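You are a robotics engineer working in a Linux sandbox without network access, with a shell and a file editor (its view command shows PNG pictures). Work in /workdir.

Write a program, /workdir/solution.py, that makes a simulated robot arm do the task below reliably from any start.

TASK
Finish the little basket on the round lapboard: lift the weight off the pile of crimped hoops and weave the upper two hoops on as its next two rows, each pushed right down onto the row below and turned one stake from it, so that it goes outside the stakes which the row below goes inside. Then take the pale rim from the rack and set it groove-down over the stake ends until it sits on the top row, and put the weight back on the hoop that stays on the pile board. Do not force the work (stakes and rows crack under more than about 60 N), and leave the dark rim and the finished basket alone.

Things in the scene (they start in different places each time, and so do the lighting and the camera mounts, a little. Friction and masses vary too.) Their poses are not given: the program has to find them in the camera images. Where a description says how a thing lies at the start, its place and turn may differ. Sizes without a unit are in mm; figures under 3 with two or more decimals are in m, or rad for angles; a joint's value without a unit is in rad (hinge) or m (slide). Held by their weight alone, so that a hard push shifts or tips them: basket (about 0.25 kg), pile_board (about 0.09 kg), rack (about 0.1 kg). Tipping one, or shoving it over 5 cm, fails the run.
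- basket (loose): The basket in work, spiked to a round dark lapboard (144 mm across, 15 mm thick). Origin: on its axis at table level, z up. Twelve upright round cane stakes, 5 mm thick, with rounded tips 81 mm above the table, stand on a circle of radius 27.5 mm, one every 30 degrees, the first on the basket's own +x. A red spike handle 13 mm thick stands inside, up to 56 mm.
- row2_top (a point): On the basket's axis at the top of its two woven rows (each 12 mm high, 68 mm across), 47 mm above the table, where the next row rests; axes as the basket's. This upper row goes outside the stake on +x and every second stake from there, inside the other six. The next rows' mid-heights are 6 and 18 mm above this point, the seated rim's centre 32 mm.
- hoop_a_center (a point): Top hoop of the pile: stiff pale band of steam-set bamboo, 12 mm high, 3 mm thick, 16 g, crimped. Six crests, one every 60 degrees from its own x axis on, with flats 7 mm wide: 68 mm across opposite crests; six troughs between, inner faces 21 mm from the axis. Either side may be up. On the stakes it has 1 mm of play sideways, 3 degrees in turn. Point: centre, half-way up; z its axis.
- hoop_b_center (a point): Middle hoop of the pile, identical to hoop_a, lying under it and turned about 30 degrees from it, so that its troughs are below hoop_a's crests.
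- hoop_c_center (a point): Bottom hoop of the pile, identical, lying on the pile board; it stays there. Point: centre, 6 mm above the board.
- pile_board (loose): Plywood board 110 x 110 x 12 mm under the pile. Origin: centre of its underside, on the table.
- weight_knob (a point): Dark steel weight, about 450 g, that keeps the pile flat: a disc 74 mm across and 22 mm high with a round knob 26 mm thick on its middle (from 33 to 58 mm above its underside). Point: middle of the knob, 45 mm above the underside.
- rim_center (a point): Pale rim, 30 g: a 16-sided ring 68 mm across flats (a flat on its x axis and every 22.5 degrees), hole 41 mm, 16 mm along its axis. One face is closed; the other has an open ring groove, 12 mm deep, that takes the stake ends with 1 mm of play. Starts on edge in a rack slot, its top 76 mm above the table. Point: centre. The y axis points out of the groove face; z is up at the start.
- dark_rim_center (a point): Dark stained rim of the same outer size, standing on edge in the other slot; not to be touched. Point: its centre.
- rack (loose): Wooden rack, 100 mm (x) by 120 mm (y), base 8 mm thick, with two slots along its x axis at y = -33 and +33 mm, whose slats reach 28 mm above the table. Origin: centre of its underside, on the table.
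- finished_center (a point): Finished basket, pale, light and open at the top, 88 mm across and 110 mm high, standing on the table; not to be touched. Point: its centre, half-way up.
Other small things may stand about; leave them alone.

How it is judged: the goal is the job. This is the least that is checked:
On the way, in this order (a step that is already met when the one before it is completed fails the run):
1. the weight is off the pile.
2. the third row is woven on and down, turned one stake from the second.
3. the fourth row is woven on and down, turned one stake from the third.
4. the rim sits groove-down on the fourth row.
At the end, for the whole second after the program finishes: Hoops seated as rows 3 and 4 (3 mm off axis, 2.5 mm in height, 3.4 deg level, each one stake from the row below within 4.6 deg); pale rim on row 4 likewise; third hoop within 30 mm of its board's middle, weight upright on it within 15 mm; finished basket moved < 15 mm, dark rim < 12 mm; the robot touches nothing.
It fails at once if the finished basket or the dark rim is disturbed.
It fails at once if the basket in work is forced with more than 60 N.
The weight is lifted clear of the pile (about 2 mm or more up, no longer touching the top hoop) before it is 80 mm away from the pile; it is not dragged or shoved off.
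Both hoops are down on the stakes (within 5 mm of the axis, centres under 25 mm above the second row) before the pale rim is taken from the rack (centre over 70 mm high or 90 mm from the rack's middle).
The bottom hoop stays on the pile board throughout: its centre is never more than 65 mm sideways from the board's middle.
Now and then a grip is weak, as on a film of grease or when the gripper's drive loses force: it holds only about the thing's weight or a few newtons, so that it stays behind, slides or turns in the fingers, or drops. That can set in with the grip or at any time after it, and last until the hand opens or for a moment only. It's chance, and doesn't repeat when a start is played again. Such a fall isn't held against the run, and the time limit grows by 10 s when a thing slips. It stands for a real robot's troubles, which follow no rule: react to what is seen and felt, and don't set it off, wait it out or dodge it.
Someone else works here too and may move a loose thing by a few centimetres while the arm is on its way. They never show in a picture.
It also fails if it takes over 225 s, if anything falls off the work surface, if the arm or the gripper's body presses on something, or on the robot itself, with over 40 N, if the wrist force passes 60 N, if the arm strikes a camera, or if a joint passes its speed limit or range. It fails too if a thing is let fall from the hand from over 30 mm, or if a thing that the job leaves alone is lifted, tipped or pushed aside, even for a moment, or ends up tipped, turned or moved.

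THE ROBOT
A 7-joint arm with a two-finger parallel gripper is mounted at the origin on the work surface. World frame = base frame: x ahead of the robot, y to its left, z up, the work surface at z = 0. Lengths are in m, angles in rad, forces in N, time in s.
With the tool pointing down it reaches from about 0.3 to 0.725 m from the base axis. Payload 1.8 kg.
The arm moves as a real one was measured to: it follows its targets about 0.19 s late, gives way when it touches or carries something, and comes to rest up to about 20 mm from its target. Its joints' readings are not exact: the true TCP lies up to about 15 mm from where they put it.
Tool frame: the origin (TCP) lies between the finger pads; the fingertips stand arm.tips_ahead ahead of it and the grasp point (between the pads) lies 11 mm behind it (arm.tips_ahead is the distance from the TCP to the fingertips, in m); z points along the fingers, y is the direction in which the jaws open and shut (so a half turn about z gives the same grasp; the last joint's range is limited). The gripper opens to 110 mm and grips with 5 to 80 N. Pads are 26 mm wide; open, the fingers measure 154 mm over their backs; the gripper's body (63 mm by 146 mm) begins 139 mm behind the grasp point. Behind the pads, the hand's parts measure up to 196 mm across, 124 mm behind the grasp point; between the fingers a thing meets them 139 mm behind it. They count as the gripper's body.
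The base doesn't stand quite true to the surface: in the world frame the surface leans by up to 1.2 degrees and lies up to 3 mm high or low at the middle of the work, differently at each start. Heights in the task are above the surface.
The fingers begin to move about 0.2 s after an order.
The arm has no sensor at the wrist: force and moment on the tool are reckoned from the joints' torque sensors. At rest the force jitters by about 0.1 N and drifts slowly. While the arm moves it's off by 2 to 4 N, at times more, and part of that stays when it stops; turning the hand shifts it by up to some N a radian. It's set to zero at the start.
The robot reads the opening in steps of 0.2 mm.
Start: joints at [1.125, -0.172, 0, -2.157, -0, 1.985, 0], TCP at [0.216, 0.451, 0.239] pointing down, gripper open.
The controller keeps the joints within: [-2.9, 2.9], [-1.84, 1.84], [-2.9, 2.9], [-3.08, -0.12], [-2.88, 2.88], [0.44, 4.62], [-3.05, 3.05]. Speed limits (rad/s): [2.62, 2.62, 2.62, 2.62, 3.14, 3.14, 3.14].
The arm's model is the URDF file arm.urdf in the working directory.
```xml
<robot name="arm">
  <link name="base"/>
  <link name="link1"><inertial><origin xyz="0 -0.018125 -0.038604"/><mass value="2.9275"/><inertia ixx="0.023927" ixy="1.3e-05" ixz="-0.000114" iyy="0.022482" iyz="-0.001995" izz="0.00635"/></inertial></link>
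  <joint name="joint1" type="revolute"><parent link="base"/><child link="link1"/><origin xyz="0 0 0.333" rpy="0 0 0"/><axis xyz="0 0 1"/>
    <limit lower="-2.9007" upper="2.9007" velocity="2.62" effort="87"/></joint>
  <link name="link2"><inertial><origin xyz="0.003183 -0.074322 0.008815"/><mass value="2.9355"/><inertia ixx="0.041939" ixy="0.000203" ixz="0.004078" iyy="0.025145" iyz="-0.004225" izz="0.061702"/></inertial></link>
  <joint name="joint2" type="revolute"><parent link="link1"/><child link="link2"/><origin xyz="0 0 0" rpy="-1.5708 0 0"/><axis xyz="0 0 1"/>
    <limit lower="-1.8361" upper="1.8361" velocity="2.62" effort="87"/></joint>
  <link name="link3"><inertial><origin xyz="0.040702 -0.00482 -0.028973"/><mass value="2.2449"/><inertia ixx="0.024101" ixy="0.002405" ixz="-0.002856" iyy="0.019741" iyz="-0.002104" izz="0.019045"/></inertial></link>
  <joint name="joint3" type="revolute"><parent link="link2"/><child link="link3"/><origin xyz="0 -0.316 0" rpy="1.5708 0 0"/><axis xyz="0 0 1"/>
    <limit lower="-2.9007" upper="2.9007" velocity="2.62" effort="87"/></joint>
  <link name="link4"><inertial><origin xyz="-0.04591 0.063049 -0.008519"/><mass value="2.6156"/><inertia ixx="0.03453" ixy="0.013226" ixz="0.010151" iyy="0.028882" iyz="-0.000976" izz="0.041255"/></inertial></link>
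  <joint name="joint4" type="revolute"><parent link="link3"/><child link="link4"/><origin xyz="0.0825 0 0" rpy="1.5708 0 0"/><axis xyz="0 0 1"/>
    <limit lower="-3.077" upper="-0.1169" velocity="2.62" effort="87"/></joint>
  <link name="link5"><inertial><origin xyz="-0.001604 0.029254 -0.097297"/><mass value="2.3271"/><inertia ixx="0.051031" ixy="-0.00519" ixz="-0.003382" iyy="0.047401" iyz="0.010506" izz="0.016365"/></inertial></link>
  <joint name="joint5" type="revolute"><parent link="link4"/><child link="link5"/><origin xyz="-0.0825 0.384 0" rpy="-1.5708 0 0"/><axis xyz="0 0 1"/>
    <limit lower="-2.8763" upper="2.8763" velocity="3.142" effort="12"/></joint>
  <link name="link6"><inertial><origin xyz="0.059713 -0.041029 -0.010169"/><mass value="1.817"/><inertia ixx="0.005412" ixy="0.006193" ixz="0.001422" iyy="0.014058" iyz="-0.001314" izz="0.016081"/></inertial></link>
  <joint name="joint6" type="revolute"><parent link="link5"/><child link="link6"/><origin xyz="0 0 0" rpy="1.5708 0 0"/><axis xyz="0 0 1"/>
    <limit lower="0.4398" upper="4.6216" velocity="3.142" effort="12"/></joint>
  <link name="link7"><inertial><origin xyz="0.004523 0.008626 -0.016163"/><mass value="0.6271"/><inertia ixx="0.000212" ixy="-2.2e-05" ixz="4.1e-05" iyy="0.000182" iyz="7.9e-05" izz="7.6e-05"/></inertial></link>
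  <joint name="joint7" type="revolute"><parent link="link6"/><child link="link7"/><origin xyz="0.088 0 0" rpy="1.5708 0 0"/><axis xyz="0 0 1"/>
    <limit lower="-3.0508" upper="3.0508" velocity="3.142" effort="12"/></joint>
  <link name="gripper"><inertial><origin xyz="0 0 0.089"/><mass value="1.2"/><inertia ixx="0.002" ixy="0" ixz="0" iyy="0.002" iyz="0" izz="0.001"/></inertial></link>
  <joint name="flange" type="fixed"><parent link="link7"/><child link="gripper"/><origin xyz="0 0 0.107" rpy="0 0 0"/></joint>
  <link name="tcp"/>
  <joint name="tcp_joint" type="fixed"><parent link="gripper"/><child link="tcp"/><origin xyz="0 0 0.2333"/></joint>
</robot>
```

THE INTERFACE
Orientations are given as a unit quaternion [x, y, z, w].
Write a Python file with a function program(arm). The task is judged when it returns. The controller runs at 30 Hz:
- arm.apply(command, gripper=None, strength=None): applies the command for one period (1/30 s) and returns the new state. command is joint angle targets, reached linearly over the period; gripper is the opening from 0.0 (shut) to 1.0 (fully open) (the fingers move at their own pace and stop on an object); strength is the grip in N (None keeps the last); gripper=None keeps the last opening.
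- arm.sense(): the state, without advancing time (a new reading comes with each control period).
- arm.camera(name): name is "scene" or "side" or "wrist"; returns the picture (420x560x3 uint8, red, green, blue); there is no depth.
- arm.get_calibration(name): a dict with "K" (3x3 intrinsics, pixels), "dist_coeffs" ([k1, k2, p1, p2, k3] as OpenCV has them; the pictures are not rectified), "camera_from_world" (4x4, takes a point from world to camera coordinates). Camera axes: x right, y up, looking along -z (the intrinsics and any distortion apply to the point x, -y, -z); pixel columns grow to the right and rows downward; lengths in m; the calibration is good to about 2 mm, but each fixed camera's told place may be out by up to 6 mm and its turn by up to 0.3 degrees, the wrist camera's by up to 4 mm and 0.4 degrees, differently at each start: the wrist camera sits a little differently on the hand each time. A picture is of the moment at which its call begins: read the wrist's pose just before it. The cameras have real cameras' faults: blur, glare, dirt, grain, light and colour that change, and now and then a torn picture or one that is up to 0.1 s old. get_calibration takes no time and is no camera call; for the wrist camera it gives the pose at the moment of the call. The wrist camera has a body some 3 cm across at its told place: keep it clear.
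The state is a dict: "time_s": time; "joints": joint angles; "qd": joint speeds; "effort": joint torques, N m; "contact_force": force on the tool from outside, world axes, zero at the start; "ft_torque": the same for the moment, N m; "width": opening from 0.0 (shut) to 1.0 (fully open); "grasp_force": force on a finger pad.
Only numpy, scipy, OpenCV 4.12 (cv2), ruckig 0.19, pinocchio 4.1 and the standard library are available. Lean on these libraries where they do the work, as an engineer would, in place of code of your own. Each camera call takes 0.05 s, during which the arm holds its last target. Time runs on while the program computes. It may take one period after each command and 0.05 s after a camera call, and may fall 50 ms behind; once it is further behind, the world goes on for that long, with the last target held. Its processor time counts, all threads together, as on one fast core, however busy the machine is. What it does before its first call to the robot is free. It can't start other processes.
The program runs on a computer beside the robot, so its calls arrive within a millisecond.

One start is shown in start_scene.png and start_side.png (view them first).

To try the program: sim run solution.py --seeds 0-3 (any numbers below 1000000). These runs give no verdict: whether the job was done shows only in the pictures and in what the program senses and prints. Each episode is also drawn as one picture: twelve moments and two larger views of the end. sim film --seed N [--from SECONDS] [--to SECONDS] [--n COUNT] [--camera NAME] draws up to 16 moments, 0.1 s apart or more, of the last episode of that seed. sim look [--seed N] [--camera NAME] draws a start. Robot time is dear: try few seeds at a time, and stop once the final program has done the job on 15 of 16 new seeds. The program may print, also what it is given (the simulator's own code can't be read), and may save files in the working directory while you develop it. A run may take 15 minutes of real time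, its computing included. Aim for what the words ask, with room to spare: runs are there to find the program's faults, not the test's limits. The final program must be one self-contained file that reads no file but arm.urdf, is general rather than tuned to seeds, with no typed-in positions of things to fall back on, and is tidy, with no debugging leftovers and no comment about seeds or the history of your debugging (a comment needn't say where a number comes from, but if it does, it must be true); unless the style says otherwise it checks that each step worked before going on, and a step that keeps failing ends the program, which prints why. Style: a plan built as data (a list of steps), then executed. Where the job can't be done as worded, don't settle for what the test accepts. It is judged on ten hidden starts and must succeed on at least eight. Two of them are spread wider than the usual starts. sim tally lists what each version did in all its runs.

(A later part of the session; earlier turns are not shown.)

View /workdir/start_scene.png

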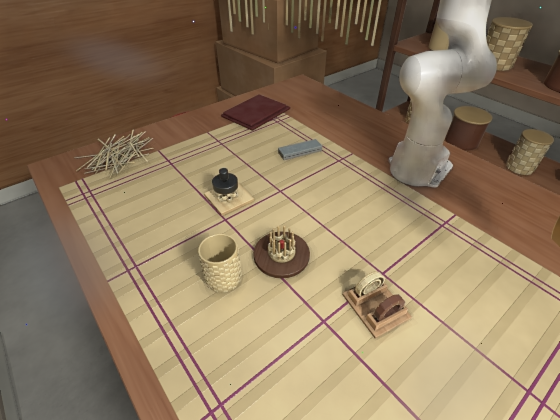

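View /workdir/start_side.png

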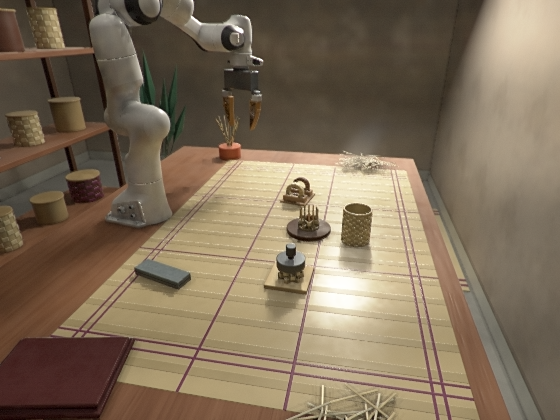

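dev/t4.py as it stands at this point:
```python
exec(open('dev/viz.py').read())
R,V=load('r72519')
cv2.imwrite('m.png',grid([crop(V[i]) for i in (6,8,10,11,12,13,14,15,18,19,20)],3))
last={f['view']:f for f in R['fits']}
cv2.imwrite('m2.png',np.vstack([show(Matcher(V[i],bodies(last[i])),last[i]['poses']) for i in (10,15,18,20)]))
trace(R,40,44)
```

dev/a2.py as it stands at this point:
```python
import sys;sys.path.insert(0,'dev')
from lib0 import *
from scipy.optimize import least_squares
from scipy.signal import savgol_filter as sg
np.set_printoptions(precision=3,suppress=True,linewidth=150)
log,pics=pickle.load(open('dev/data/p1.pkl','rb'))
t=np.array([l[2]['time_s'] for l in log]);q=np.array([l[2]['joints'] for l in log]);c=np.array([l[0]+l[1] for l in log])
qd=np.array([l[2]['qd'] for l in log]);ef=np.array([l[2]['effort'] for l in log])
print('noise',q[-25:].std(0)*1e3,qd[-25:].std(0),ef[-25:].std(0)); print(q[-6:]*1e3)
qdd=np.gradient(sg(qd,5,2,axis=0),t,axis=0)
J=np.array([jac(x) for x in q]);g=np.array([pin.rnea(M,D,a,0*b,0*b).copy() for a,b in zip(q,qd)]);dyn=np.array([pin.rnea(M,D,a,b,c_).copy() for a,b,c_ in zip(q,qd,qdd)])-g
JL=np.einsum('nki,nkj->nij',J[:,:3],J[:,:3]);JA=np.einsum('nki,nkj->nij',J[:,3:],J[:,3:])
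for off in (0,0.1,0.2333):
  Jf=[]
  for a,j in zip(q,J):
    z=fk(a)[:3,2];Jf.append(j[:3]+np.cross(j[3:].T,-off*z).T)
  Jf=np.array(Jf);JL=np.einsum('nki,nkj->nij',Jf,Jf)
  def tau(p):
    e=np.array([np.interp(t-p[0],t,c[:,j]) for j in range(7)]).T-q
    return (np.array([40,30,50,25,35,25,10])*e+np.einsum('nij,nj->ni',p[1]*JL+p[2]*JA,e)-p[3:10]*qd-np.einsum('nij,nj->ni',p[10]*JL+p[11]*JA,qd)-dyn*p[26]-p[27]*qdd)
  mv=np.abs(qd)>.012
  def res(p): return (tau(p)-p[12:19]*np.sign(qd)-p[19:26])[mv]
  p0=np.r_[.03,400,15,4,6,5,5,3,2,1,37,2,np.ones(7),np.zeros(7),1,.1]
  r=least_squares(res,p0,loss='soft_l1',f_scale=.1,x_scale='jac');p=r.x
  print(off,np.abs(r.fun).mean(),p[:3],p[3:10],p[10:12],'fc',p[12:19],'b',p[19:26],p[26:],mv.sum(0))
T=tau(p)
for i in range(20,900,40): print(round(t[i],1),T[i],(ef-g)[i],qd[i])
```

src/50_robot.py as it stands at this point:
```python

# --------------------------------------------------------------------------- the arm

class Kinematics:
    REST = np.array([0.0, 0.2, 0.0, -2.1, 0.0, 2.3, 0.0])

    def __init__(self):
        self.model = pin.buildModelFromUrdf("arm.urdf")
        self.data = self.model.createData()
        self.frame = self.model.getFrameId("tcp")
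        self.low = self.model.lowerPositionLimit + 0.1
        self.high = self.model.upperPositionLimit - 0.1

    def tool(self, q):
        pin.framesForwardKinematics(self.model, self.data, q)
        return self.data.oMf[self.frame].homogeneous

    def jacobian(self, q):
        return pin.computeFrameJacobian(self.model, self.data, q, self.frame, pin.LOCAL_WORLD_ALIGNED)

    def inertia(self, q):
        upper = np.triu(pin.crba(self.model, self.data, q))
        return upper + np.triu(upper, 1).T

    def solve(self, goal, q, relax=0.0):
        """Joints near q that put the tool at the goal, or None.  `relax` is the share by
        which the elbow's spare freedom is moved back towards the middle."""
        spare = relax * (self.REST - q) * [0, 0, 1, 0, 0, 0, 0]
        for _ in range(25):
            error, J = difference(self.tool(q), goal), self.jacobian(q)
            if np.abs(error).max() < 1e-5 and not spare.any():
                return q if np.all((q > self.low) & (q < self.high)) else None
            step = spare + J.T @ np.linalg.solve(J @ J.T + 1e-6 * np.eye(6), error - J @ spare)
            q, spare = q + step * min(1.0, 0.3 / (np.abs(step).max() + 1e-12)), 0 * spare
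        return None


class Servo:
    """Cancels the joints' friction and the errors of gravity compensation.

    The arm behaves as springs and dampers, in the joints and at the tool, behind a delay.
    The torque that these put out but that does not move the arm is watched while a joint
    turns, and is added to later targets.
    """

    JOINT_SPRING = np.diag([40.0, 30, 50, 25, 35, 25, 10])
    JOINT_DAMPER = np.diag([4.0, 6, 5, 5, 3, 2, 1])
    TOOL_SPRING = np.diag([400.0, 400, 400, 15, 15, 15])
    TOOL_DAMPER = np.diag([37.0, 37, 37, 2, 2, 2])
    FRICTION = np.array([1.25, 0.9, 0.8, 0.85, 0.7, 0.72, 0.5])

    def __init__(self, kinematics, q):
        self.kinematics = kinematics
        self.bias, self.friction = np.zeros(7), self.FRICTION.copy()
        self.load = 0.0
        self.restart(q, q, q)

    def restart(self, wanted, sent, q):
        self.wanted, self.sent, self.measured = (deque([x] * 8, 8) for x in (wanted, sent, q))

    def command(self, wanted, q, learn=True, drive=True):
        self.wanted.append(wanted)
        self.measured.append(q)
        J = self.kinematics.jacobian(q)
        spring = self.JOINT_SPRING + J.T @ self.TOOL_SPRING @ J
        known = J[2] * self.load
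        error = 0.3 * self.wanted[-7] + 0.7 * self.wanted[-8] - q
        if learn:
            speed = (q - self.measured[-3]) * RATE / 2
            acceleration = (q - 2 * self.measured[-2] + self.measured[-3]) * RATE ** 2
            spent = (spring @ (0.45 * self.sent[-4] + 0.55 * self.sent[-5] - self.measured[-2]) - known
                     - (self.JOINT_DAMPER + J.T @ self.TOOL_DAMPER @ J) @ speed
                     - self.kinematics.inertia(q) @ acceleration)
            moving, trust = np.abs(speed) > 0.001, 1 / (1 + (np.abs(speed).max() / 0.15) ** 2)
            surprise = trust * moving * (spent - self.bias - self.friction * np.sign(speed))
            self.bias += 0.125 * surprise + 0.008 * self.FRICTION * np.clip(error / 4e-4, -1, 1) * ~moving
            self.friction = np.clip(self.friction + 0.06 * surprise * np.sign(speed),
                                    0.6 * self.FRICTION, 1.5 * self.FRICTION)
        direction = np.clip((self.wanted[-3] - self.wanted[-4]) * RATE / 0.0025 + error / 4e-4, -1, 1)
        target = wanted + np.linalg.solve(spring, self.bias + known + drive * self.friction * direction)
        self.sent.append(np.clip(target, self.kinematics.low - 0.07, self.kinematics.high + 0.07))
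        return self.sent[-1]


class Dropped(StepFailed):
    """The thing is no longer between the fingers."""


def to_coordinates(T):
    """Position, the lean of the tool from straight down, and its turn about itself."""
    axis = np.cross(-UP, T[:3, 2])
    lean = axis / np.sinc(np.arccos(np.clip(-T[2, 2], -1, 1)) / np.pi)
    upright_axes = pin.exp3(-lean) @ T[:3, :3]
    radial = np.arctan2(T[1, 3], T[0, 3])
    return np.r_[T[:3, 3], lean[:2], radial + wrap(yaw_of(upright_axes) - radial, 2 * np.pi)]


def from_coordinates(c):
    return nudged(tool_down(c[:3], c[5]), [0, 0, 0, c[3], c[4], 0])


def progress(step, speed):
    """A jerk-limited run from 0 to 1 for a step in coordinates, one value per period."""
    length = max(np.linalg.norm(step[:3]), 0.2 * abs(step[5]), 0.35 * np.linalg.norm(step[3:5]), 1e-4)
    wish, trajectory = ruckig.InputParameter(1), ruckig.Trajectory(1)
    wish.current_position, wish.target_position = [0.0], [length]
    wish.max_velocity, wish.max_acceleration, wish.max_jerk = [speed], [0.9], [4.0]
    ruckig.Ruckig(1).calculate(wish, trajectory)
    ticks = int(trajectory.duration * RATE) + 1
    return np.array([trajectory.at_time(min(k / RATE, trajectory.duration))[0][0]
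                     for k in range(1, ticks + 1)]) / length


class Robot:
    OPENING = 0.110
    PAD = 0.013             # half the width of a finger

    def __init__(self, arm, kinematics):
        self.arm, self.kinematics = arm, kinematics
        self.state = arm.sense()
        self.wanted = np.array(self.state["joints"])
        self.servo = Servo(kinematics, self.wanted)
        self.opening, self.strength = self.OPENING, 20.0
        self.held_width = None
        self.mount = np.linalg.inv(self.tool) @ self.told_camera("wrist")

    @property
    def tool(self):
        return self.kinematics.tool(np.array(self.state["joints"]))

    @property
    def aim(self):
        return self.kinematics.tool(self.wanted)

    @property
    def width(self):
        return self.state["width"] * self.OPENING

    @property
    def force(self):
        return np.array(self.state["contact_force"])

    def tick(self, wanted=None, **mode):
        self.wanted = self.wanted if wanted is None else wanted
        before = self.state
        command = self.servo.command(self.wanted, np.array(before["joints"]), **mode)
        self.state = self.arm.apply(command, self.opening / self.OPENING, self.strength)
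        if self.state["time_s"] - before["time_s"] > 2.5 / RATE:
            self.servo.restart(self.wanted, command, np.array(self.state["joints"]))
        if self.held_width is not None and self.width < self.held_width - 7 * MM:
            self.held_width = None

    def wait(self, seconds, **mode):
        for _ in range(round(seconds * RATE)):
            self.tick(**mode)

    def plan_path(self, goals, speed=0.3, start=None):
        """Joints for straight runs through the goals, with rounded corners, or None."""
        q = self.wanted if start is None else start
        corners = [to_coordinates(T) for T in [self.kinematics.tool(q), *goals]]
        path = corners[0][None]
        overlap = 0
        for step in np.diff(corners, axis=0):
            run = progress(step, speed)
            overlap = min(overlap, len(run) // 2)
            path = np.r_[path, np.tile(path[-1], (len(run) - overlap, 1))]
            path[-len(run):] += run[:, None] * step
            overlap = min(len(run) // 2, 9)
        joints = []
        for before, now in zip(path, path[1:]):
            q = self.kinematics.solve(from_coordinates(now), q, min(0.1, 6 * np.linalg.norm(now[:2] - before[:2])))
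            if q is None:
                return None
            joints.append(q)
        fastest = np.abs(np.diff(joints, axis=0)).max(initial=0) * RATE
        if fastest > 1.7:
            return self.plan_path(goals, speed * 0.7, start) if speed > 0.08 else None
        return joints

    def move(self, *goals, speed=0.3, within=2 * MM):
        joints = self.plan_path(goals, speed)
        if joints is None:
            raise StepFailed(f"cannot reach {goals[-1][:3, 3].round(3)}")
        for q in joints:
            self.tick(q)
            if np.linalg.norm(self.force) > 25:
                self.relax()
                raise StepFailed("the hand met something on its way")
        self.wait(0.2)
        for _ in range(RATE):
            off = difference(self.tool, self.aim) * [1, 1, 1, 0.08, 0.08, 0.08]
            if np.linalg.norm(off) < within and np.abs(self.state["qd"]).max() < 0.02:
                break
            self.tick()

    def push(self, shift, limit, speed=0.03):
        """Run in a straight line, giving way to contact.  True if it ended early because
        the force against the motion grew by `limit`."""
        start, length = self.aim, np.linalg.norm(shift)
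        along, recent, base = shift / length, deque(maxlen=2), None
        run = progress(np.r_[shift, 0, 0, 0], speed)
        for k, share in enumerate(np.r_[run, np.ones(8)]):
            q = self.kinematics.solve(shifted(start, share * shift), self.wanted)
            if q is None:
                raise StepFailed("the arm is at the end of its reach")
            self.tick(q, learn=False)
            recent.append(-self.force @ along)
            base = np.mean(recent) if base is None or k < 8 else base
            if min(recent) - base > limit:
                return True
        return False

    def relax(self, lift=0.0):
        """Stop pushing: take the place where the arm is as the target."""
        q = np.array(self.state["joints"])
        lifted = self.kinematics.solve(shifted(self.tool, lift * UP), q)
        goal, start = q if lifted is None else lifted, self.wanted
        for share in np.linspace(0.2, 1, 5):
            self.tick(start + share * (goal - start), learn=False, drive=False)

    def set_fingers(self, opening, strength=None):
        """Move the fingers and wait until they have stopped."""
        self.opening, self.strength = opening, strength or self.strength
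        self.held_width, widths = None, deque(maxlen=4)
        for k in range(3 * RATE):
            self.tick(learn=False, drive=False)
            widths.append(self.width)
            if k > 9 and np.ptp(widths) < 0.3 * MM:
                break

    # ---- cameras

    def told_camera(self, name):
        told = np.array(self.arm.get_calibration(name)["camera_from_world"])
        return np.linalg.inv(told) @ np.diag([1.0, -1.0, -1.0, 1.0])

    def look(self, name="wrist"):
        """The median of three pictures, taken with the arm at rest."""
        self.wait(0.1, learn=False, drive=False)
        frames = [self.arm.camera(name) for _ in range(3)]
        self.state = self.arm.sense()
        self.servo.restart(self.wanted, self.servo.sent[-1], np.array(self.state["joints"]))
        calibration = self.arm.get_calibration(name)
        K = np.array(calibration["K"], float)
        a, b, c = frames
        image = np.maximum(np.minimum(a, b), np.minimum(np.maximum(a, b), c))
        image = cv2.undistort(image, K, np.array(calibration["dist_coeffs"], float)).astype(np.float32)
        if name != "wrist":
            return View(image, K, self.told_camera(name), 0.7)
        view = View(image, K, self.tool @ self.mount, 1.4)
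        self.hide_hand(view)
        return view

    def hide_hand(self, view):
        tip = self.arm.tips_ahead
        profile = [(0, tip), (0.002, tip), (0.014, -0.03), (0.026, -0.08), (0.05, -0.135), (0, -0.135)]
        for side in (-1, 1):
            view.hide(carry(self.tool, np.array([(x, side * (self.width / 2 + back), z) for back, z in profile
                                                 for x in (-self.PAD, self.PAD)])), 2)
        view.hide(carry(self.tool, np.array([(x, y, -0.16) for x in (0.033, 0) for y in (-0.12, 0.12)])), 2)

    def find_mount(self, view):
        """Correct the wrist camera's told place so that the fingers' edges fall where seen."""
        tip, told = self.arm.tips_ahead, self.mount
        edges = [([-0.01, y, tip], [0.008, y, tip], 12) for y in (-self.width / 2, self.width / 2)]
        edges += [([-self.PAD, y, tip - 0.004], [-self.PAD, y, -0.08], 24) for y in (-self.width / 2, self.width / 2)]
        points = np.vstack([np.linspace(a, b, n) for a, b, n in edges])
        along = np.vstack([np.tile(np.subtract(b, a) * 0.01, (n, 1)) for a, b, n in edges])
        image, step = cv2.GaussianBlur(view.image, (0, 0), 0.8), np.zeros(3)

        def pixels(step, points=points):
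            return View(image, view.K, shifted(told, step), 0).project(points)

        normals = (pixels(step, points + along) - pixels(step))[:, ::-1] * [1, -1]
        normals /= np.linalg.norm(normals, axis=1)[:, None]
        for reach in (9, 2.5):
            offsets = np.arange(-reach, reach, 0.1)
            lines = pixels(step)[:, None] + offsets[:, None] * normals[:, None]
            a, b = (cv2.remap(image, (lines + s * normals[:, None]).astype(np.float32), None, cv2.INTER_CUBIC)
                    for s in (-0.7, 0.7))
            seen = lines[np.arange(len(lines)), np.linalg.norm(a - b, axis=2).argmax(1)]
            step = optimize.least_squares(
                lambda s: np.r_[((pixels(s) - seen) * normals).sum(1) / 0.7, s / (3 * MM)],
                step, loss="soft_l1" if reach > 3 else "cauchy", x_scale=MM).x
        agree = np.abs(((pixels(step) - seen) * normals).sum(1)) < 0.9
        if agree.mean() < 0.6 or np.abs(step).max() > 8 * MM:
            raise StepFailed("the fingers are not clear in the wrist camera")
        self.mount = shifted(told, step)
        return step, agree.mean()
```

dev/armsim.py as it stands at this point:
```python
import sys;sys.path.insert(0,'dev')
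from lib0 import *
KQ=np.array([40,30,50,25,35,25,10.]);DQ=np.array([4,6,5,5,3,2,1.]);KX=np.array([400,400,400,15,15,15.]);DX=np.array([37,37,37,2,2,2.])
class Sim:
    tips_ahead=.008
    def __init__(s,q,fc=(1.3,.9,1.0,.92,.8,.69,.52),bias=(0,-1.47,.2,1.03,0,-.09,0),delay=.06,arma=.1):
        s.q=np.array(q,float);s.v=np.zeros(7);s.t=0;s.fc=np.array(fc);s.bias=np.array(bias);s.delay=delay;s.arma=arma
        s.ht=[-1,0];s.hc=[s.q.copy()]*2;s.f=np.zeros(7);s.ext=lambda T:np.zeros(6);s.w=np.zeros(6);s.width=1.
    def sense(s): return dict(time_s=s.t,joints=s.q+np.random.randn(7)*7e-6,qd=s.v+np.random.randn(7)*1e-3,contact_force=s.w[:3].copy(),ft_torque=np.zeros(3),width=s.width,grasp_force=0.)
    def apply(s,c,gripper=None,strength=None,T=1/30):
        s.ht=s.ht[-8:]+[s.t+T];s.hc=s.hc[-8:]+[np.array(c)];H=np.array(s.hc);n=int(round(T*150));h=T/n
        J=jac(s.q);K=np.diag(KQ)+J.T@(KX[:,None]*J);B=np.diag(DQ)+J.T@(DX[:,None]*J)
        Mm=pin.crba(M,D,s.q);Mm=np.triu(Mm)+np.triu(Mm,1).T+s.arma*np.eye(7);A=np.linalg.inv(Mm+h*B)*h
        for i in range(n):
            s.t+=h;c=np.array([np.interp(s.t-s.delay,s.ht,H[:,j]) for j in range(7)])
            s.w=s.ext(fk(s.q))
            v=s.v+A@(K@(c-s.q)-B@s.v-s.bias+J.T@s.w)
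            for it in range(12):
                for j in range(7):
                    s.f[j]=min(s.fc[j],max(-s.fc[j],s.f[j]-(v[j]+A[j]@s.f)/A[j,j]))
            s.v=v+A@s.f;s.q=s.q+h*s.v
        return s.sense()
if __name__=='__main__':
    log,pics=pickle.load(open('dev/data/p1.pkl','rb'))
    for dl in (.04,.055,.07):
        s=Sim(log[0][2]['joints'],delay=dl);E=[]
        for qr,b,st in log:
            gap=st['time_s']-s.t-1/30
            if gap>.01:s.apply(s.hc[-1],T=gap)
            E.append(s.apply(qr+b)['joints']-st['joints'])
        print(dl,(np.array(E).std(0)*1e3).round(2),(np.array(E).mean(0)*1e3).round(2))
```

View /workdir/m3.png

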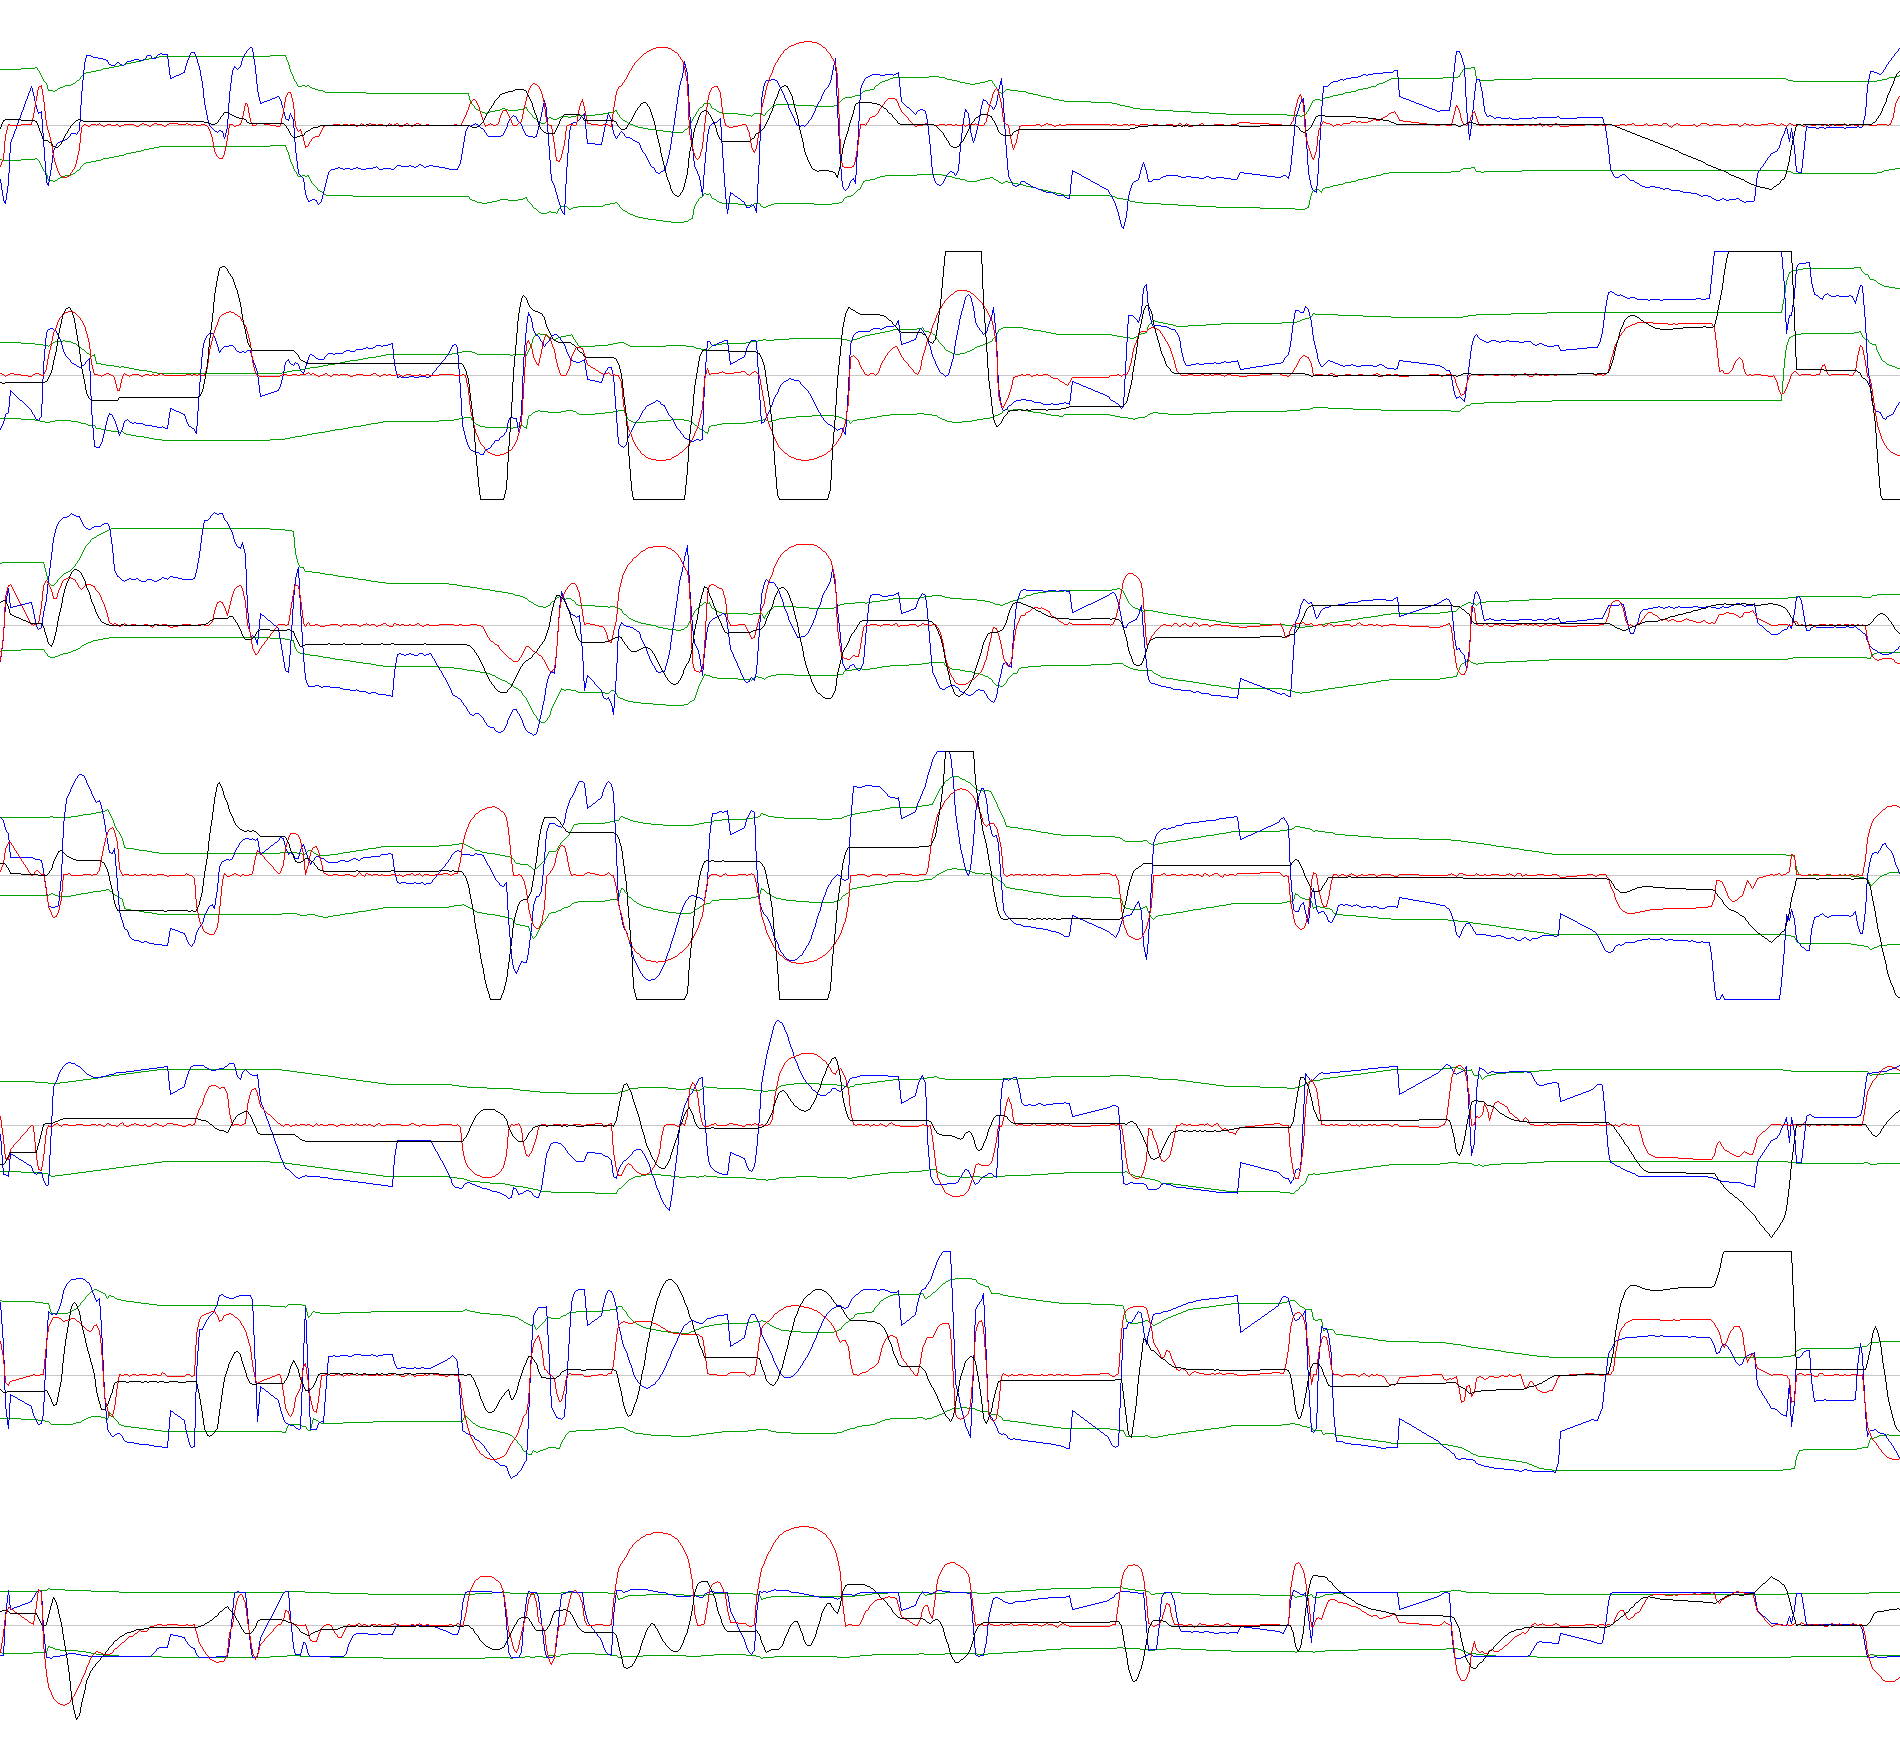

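```bash
cd /workdir; cat > dev/t6.py <<'E'
exec(open('dev/viz.py').read())
from scipy.optimize import least_squares
np.set_printoptions(precision=3)
R,V=load('r72519');k=Kinematics();L=R['log']
t=np.array([l[2]['time_s'] for l in L]);q=np.array([l[2]['joints'] for l in L]);c=np.array([l[1] for l in L]);qd=np.array([l[2]['qd'] for l in L])
ok=~(((t>11)&(t<18))|((t>25)&(t<26.5))|((t>42.4)&(t<44.2)))
dt=np.diff(t,prepend=0);gap=np.convolve(dt>.04,np.ones(7),'same')>0;ok&=~gap
v=np.gradient(q,t,axis=0);a=np.zeros_like(q);a[1:-1]=(q[2:]-2*q[1:-1]+q[:-2])*900
J=np.array([k.jacobian(x) for x in q]);JL=np.einsum('nki,nkj->nij',J[:,:3],J[:,:3]);JA=np.einsum('nki,nkj->nij',J[:,3:],J[:,3:])
g=np.array([pin.rnea(k.model,k.data,x,0*x,0*x).copy() for x in q]);dyn=np.array([pin.rnea(k.model,k.data,x,y,z).copy() for x,y,z in zip(q,v,a)])-g
mv=(np.abs(v)>.006)&(np.roll(v,1,0)*v>0)&(np.roll(v,-1,0)*v>0)&ok[:,None]
print(mv.sum(0))
names=dict(delay=[.08],Kq=[40,30,50,25,35,25,10],Kx=[400,15],Dq=[4,6,5,5,3,2,1],Dx=[37,2],fc=[1.]*7,b=[0.]*7,m=[1.],arm=[0.]*7,gs=[0.]*7,d2=[0.])
def un(p):
    o={};i=0
    for n,x in names.items():o[n]=p[i:i+len(x)];i+=len(x)
    return o
p0=np.concatenate(list(names.values())).astype(float)
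def tau(o):
    e=np.array([np.interp(t-o['delay'][0],t,c[:,j]) for j in range(7)]).T-q
    return o['Kq']*e+np.einsum('nij,nj->ni',o['Kx'][0]*JL+o['Kx'][1]*JA,e)-o['Dq']*v-np.einsum('nij,nj->ni',o['Dx'][0]*JL+o['Dx'][1]*JA,v)-dyn*o['m']-o['arm']*a-o['gs']*(g-g.mean(0))
for fixed in (('Kq','Kx','Dq','Dx','m','arm','gs'),('Kq','Kx','gs'),('Kq','Kx'),('Kq',),('Kx',)):
    fx=np.concatenate([[n in fixed]*len(x) for n,x in names.items()])
    def res(p):
        o=un(p);return np.r_[(tau(o)-o['fc']*np.sign(v)-o['b'])[mv],(p-p0)*(fx*100+.001)]
    r=least_squares(res,p0,loss='soft_l1',f_scale=.1,x_scale='jac',max_nfev=200);o=un(r.x)
    E=tau(o)-o['fc']*np.sign(v)-o['b'];print(fixed,np.array([np.abs(E[mv[:,j],j]).mean() for j in range(7)]))
    for n in o:
        if n not in fixed:print('   ',n,o[n])
E
python dev/t6.py
```

```text
[336 439 426 455 369 482 462]
('Kq', 'Kx', 'Dq', 'Dx', 'm', 'arm', 'gs') [0.399 0.268 0.494 0.341 0.177 0.348 0.043]
    delay [0.086]
    fc [0.593 0.615 0.516 0.557 0.892 0.92  0.515]
    b [-0.432 -1.639  0.617  1.277 -0.025  0.137 -0.045]
    d2 [0.]
('Kq', 'Kx', 'gs') [0.395 0.236 0.447 0.332 0.16  0.333 0.035]
    delay [0.096]
    Dq [3.892 5.314 1.472 4.972 1.835 2.419 0.85 ]
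    Dx [33.478  1.805]
    fc [0.528 0.743 0.823 0.518 0.936 0.858 0.526]
    b [-0.409 -1.66   0.649  1.263 -0.023  0.134 -0.042]
    m [0.999]
    arm [-0.142 -0.205 -0.429 -0.028 -0.015 -0.145  0.002]
    d2 [0.]
('Kq', 'Kx') [0.392 0.235 0.434 0.322 0.16  0.332 0.04 ]
    delay [0.095]
    Dq [3.936 5.272 2.326 4.973 1.852 2.475 0.851]
    Dx [33.726  1.878]
    fc [0.525 0.763 0.765 0.549 0.945 0.853 0.523]
    b [-0.397 -1.662  0.589  1.233 -0.025  0.143 -0.045]
    m [1.034]
    arm [-0.18  -0.242 -0.563 -0.021 -0.013 -0.144  0.005]
    gs [ -0.      0.036   0.104   0.074  -0.562   1.071 -12.479]
    d2 [0.]
('Kq',) [0.141 0.097 0.229 0.151 0.077 0.088 0.032]
    delay [0.082]
    Kx [76.339  4.531]
    Dq [4.884 5.224 4.451 5.499 3.372 2.668 0.99 ]
    Dx [2.068 0.517]
    fc [0.571 0.518 0.654 0.369 0.789 0.662 0.379]
    b [-0.439 -0.656  0.472  0.307 -0.025 -0.186 -0.023]
    m [0.254]
    arm [0.104 0.225 0.161 0.212 0.027 0.094 0.041]
    gs [-0.     0.008  0.098  0.018 -1.094  0.718  5.324]
    d2 [0.]
('Kx',) [0.37  0.225 0.394 0.301 0.167 0.255 0.036]
    delay [0.093]
    Kq [55.17  44.181 26.174 14.425 55.331 70.798  8.404]
    Dq [5.738 7.667 2.213 3.591 3.633 6.964 0.737]
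    Dx [32.284  1.88 ]
    fc [0.741 0.95  0.51  0.413 1.379 2.064 0.475]
    b [-0.549 -1.857  0.243  1.256 -0.029 -0.396 -0.04 ]
    m [1.038]
    arm [-0.107 -0.073 -0.654 -0.05  -0.013  0.029  0.001]
    gs [  0.      0.035   0.029   0.028  -0.906   1.232 -12.076]
    d2 [0.]
```

```bash
cd /workdir; sed -i '/^for fixed in/,$d' dev/t6.py; cat >> dev/t6.py <<'E'
T=tau(un(p0));ef=np.array([l[2]['effort'] for l in L])-g-dyn
im=np.full((1500,1900,3),255,np.uint8)
for j in range(7):
  for kk,Y in enumerate((T,ef)):
    x0=135+270*j;y0=350+750*kk;cv2.line(im,(x0,y0-300),(x0,y0+300),(200,200,200));cv2.line(im,(x0-130,y0),(x0+130,y0),(200,200,200))
    for i in np.flatnonzero(ok): cv2.circle(im,(int(x0+np.arcsinh(v[i,j]/.003)*20),int(y0-Y[i,j]*100)),1,(int(255-t[i]*5),0,int(t[i]*5)))
cv2.imwrite('m3.png',im)
E
python dev/t6.py
```

View /workdir/m3.png

```text
[336 439 426 455 369 482 462]
```

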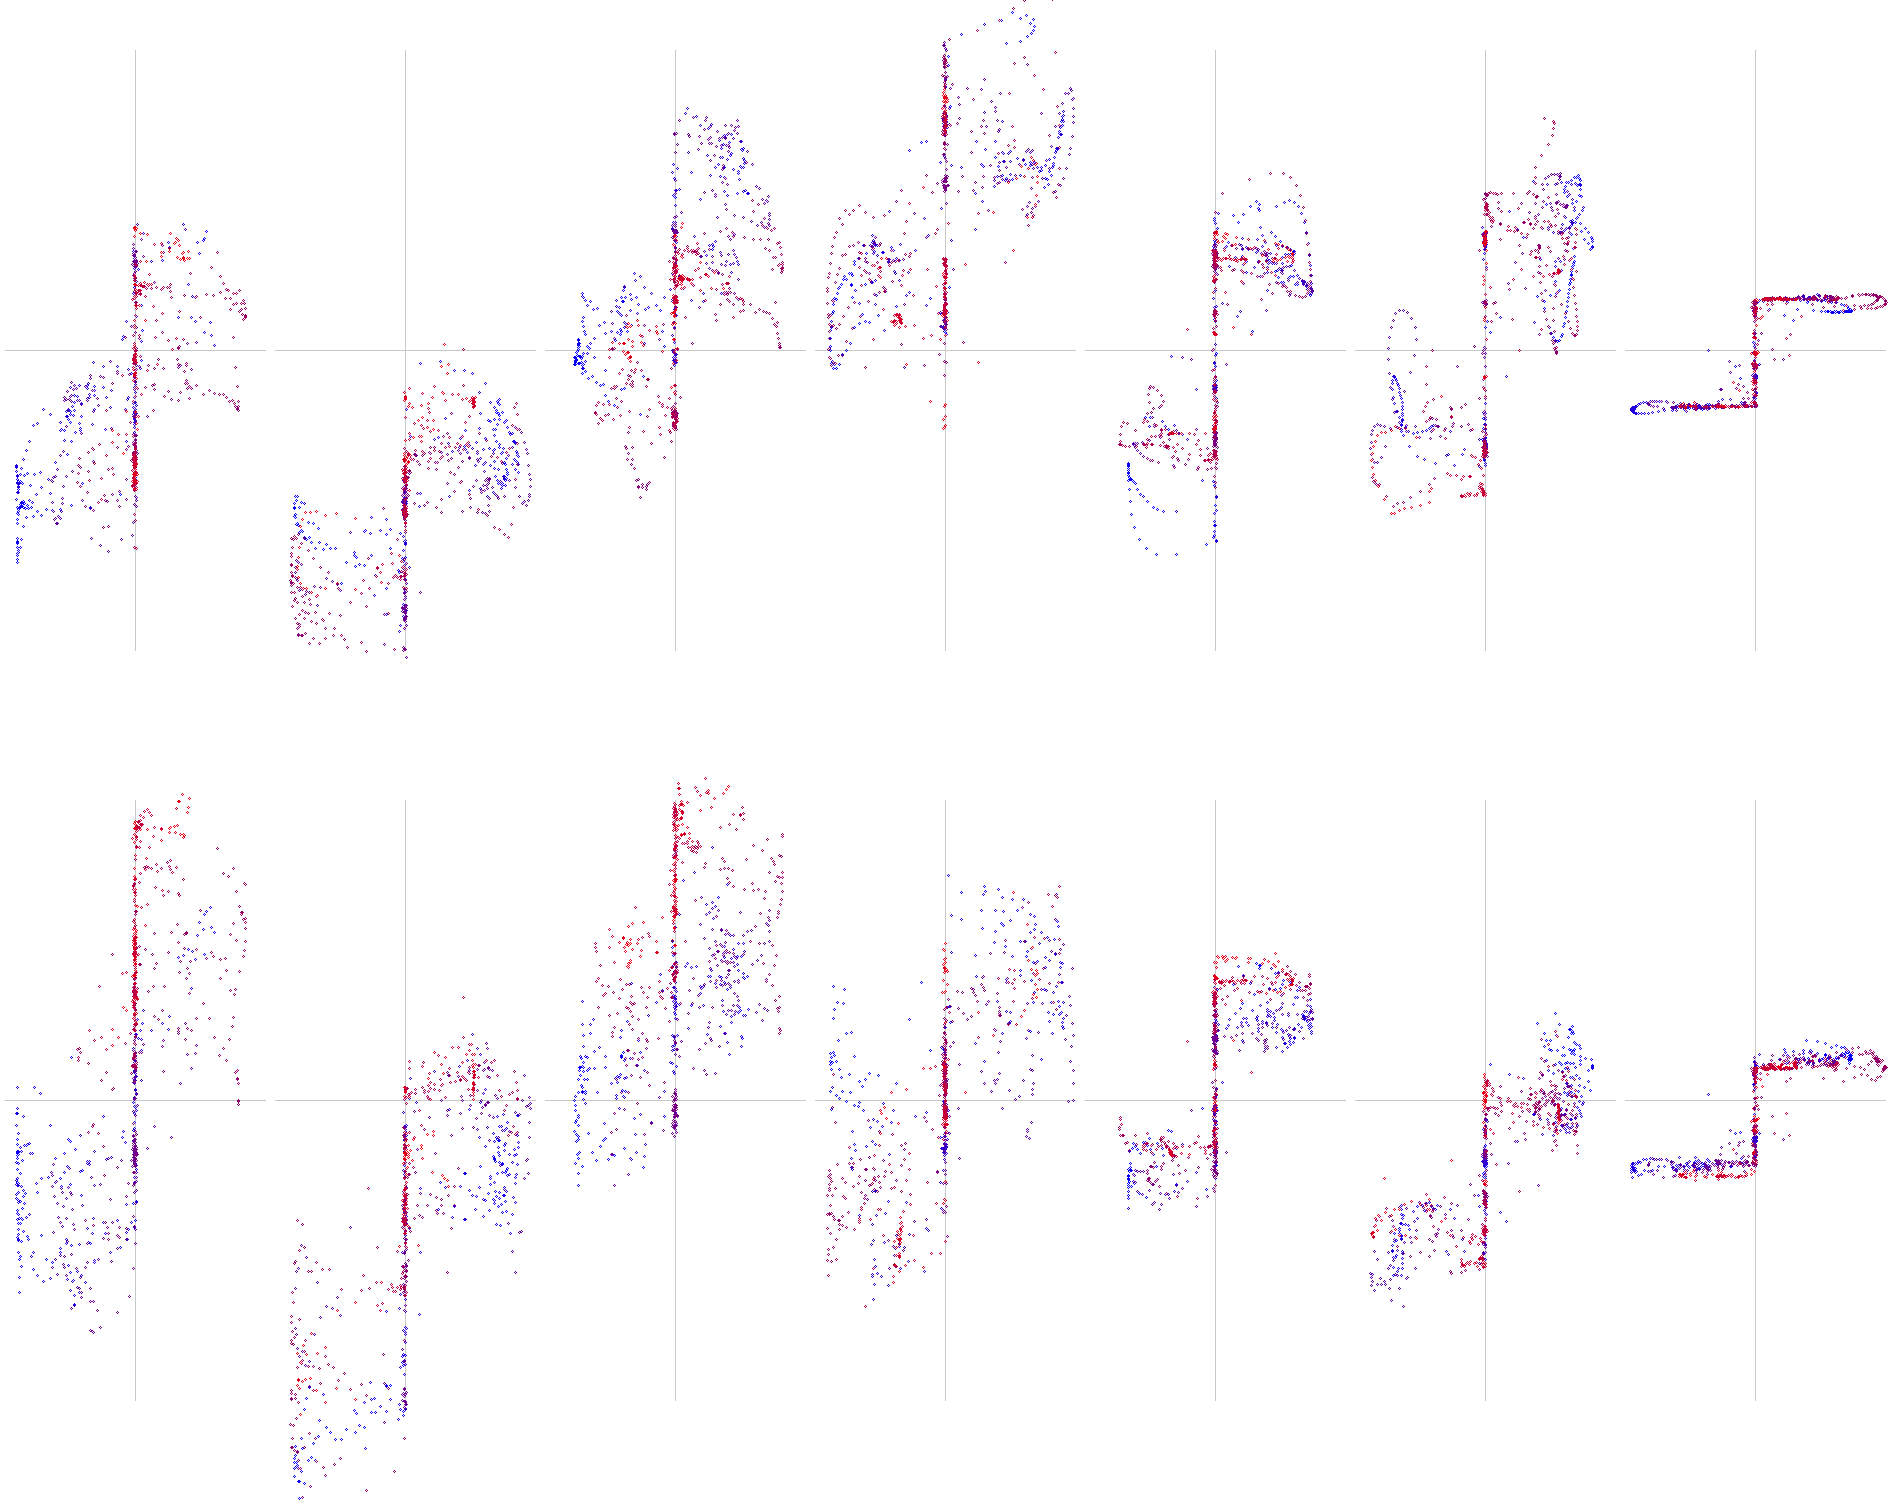

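```bash
cd /workdir; sed -i '/^T=tau(un(p0))/,$d' dev/t6.py; sed -i 's/^J=np.array(\[k.jacobian(x) for x in q\])/J=np.array([pin.computeFrameJacobian(k.model,k.data,x,k.model.getFrameId("flange"),pin.LOCAL_WORLD_ALIGNED) for x in q])/' dev/t6.py; cat >> dev/t6.py <<'E'
for fixed in (('Kq','Kx','Dq','Dx','m','arm','gs'),('Kq','Kx','gs'),('Kq','m')):
    fx=np.concatenate([[n in fixed]*len(x) for n,x in names.items()])
    def res(p):
        o=un(p);return np.r_[(tau(o)-o['fc']*np.sign(v)-o['b'])[mv],(p-p0)*(fx*100+.001)]
    r=least_squares(res,p0,loss='soft_l1',f_scale=.1,x_scale='jac',max_nfev=200);o=un(r.x)
    E=tau(o)-o['fc']*np.sign(v)-o['b'];print(fixed,np.array([np.abs(E[mv[:,j],j]).mean() for j in range(7)]))
    for n in o:
        if n not in fixed:print('   ',n,o[n])
E
python dev/t6.py
```

```text
[336 439 426 455 369 482 462]
('Kq', 'Kx', 'Dq', 'Dx', 'm', 'arm', 'gs') [0.097 0.144 0.096 0.114 0.044 0.061 0.03 ]
    delay [0.076]
    fc [1.029 1.234 0.785 0.983 0.794 0.754 0.54 ]
    b [-0.444 -1.654  0.448  1.103 -0.006 -0.032 -0.035]
    d2 [0.]
('Kq', 'Kx', 'gs') [0.054 0.12  0.064 0.103 0.044 0.05  0.012]
    delay [0.073]
    Dq [5.283 6.591 5.907 5.467 2.886 2.267 1.126]
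    Dx [35.36   1.879]
    fc [0.969 1.157 0.809 0.971 0.807 0.714 0.539]
    b [-0.411 -1.619  0.424  1.112  0.    -0.023 -0.023]
    m [0.951]
    arm [0.133 0.134 0.169 0.091 0.038 0.045 0.036]
    d2 [0.]
('Kq', 'm') [0.05  0.12  0.06  0.099 0.037 0.051 0.008]
    delay [0.071]
    Kx [385.382  14.945]
    Dq [5.31  6.566 6.    5.488 2.908 2.315 1.134]
    Dx [34.681  1.927]
    fc [0.947 1.145 0.793 0.946 0.811 0.716 0.536]
    b [-0.415 -1.588  0.419  1.054  0.007 -0.033 -0.026]
    arm [0.034 0.08  0.018 0.084 0.04  0.057 0.039]
    gs [-0.     0.024  0.062  0.077 -0.372 -0.345  2.233]
    d2 [0.]
```

```bash
cd /workdir; python - <<'E'
p='/workdir/src/50_robot.py';s=open(p).read()
s=s.replace('''        self.frame = self.model.getFrameId("tcp")
''','''        self.frame, self.flange = self.model.getFrameId("tcp"), self.model.getFrameId("flange")
''')
s=s.replace('''    def jacobian(self, q):
        return pin.computeFrameJacobian(self.model, self.data, q, self.frame, pin.LOCAL_WORLD_ALIGNED)''','''    def jacobian(self, q, frame):
        return pin.computeFrameJacobian(self.model, self.data, q, frame, pin.LOCAL_WORLD_ALIGNED)''')
s=s.replace('self.jacobian(q)\n            if','self.jacobian(q, self.frame)\n            if')
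s=s.replace('J = self.kinematics.jacobian(q)','J = self.kinematics.jacobian(q, self.kinematics.flange)')
s=s.replace('known = J[2] * self.load','known = self.kinematics.jacobian(q, self.kinematics.frame)[2] * self.load')
s=s.replace('TOOL_SPRING','FLANGE_SPRING').replace('TOOL_DAMPER','FLANGE_DAMPER').replace('in the joints and at the tool','in the joints and at the flange')
s=s.replace('[4.0, 6, 5, 5, 3, 2, 1]','[5.3, 6.6, 5.9, 5.5, 2.9, 2.3, 1.1]').replace('[37.0, 37, 37, 2, 2, 2]','[35.0, 35, 35, 1.9, 1.9, 1.9]').replace('[1.25, 0.9, 0.8, 0.85, 0.7, 0.72, 0.5]','[1.0, 1.15, 0.8, 0.97, 0.8, 0.72, 0.54]')
s=s.replace('0.45 * self.sent[-4] + 0.55 * self.sent[-5]','0.8 * self.sent[-4] + 0.2 * self.sent[-5]')
s=s.replace('return upper + np.triu(upper, 1).T','return upper + np.triu(upper, 1).T + np.diag([0.1] * 4 + [0.04] * 3)')
open(p,'w').write(s)
p='/workdir/dev/armsim.py';s=open(p).read()
s=s.replace('DQ=np.array([4,6,5,5,3,2,1.])','DQ=np.array([5.3,6.6,5.9,5.5,2.9,2.3,1.1])').replace('[37,37,37,2,2,2.]','[35,35,35,1.9,1.9,1.9]')
s=s.replace('J=jac(s.q);K=','JT=jac(s.q);J=pin.computeFrameJacobian(M,D,s.q,M.getFrameId("flange"),pin.LOCAL_WORLD_ALIGNED);K=').replace('J.T@s.w','JT.T@s.w')
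s=s.replace('    def sense(s)','    def get_calibration(s,n): return {"camera_from_world":np.eye(4)}\n    def sense(s)')
open(p,'w').write(s)
E
cat > dev/t7.py <<'E'
exec(open('dev/viz.py').read())
import sys;sys.path.insert(0,'dev')
import armsim
from multiprocessing import Pool
src=open('src/50_robot.py').read();kin=Kinematics()
def trial(p,seed):
    s=src.replace('0.125 * surprise + 0.008',f'{p[0]} * surprise + {p[1]}').replace('0.06 * surprise',f'{p[2]} * surprise').replace('4e-4',f'{p[3]}').replace('/ 0.0025',f'/ {p[4]}').replace('/ 0.15)',f'/ {p[5]})').replace('0.3 * self.wanted[-7] + 0.7 * self.wanted[-8]',f'{1-p[6]} * self.wanted[-6] + {p[6]} * self.wanted[-8]')
    g=dict(globals());exec(s,g);rng=np.random.default_rng(seed);np.random.seed(seed)
    Pp=np.array([rng.uniform(.4,.62),rng.uniform(-.3,.3),.12]);yaw=rng.uniform(-.6,.6)
    q=kin.solve(tool_down(Pp+[0,.15,.03],0),kin.REST)
    sim=armsim.Sim(q,fc=Servo.FRICTION*rng.uniform(.8,1.25,7),bias=rng.normal(size=7)*[.2,.4,.3,.3,.1,.1,.03],delay=rng.uniform(.068,.08),arma=.06)
    r=g['Robot'](sim,kin);out=[];E=lambda:np.linalg.norm(difference(r.aim,r.tool)*np.r_[1e3,1e3,1e3,50,50,50])
    R=lambda:nudged(tool_down(Pp,yaw),[0,0,0,.03,.02,0])
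    def mv(T):
        for q in r.plan_path([T]): r.tick(q)
        r.wait(.45);out.append(E());r.wait(.3);out[-1]=(out[-1]+E())/2;r.wait(.1,learn=False,drive=False)
    mv(R());Pp=Pp+rng.normal(size=3)*.004-[0,0,.02];yaw+=.05;mv(R());Pp=Pp+rng.normal(size=3)*.001;yaw-=.01;mv(R())
    T=r.aim;e=[];tk=r.tick
    def t(*a,**k): tk(*a,**k);e.append(np.linalg.norm((np.linalg.inv(T)@r.tool)[:2,3])*1e3)
    r.tick=t;r.push(T[:3,2]*.04,5,.02);out+=[max(e[:20]),max(e)]
    return out
def cost(p):
    m=np.sqrt((np.array([trial(p,s) for s in range(8)])**2).mean(0));return m@[.5,1,1,1,.5],m
x=np.log([.125,.008,.06,4e-4,.0025,.15,.7]);best=cost(np.exp(x));print(best);rng=np.random.default_rng(0)
with Pool(4) as pool:
    for it in range(12):
        X=x+rng.normal(size=(12,7))*.35;C=pool.map(cost,np.exp(X));i=np.argmin([c[0] for c in C])
        if C[i][0]<best[0]:best=C[i];x=X[i];print(it,np.exp(x).round(5).tolist(),best,flush=True)
E
python dev/t7.py
```

```text
(np.float64(2.711106877360456), array([1.03, 0.58, 0.28, 0.8 , 1.07]))
0 [0.14156, 0.00636, 0.05734, 0.00053, 0.00422, 0.09654, 1.1891] (np.float64(2.5659357844847435), array([0.93, 0.53, 0.43, 0.72, 0.83]))
1 [0.08603, 0.00697, 0.04699, 0.00037, 0.00293, 0.10605, 1.34815] (np.float64(2.508405326276213), array([1.04, 0.48, 0.45, 0.65, 0.82]))
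2 [0.10663, 0.00649, 0.04033, 0.00044, 0.00248, 0.17244, 1.52462] (np.float64(2.2634754256372407), array([0.9 , 0.46, 0.42, 0.56, 0.73]))
7 [0.11243, 0.00999, 0.03943, 0.00036, 0.00277, 0.13949, 1.24751] (np.float64(2.14991026527154), array([0.89, 0.52, 0.48, 0.43, 0.55]))
```

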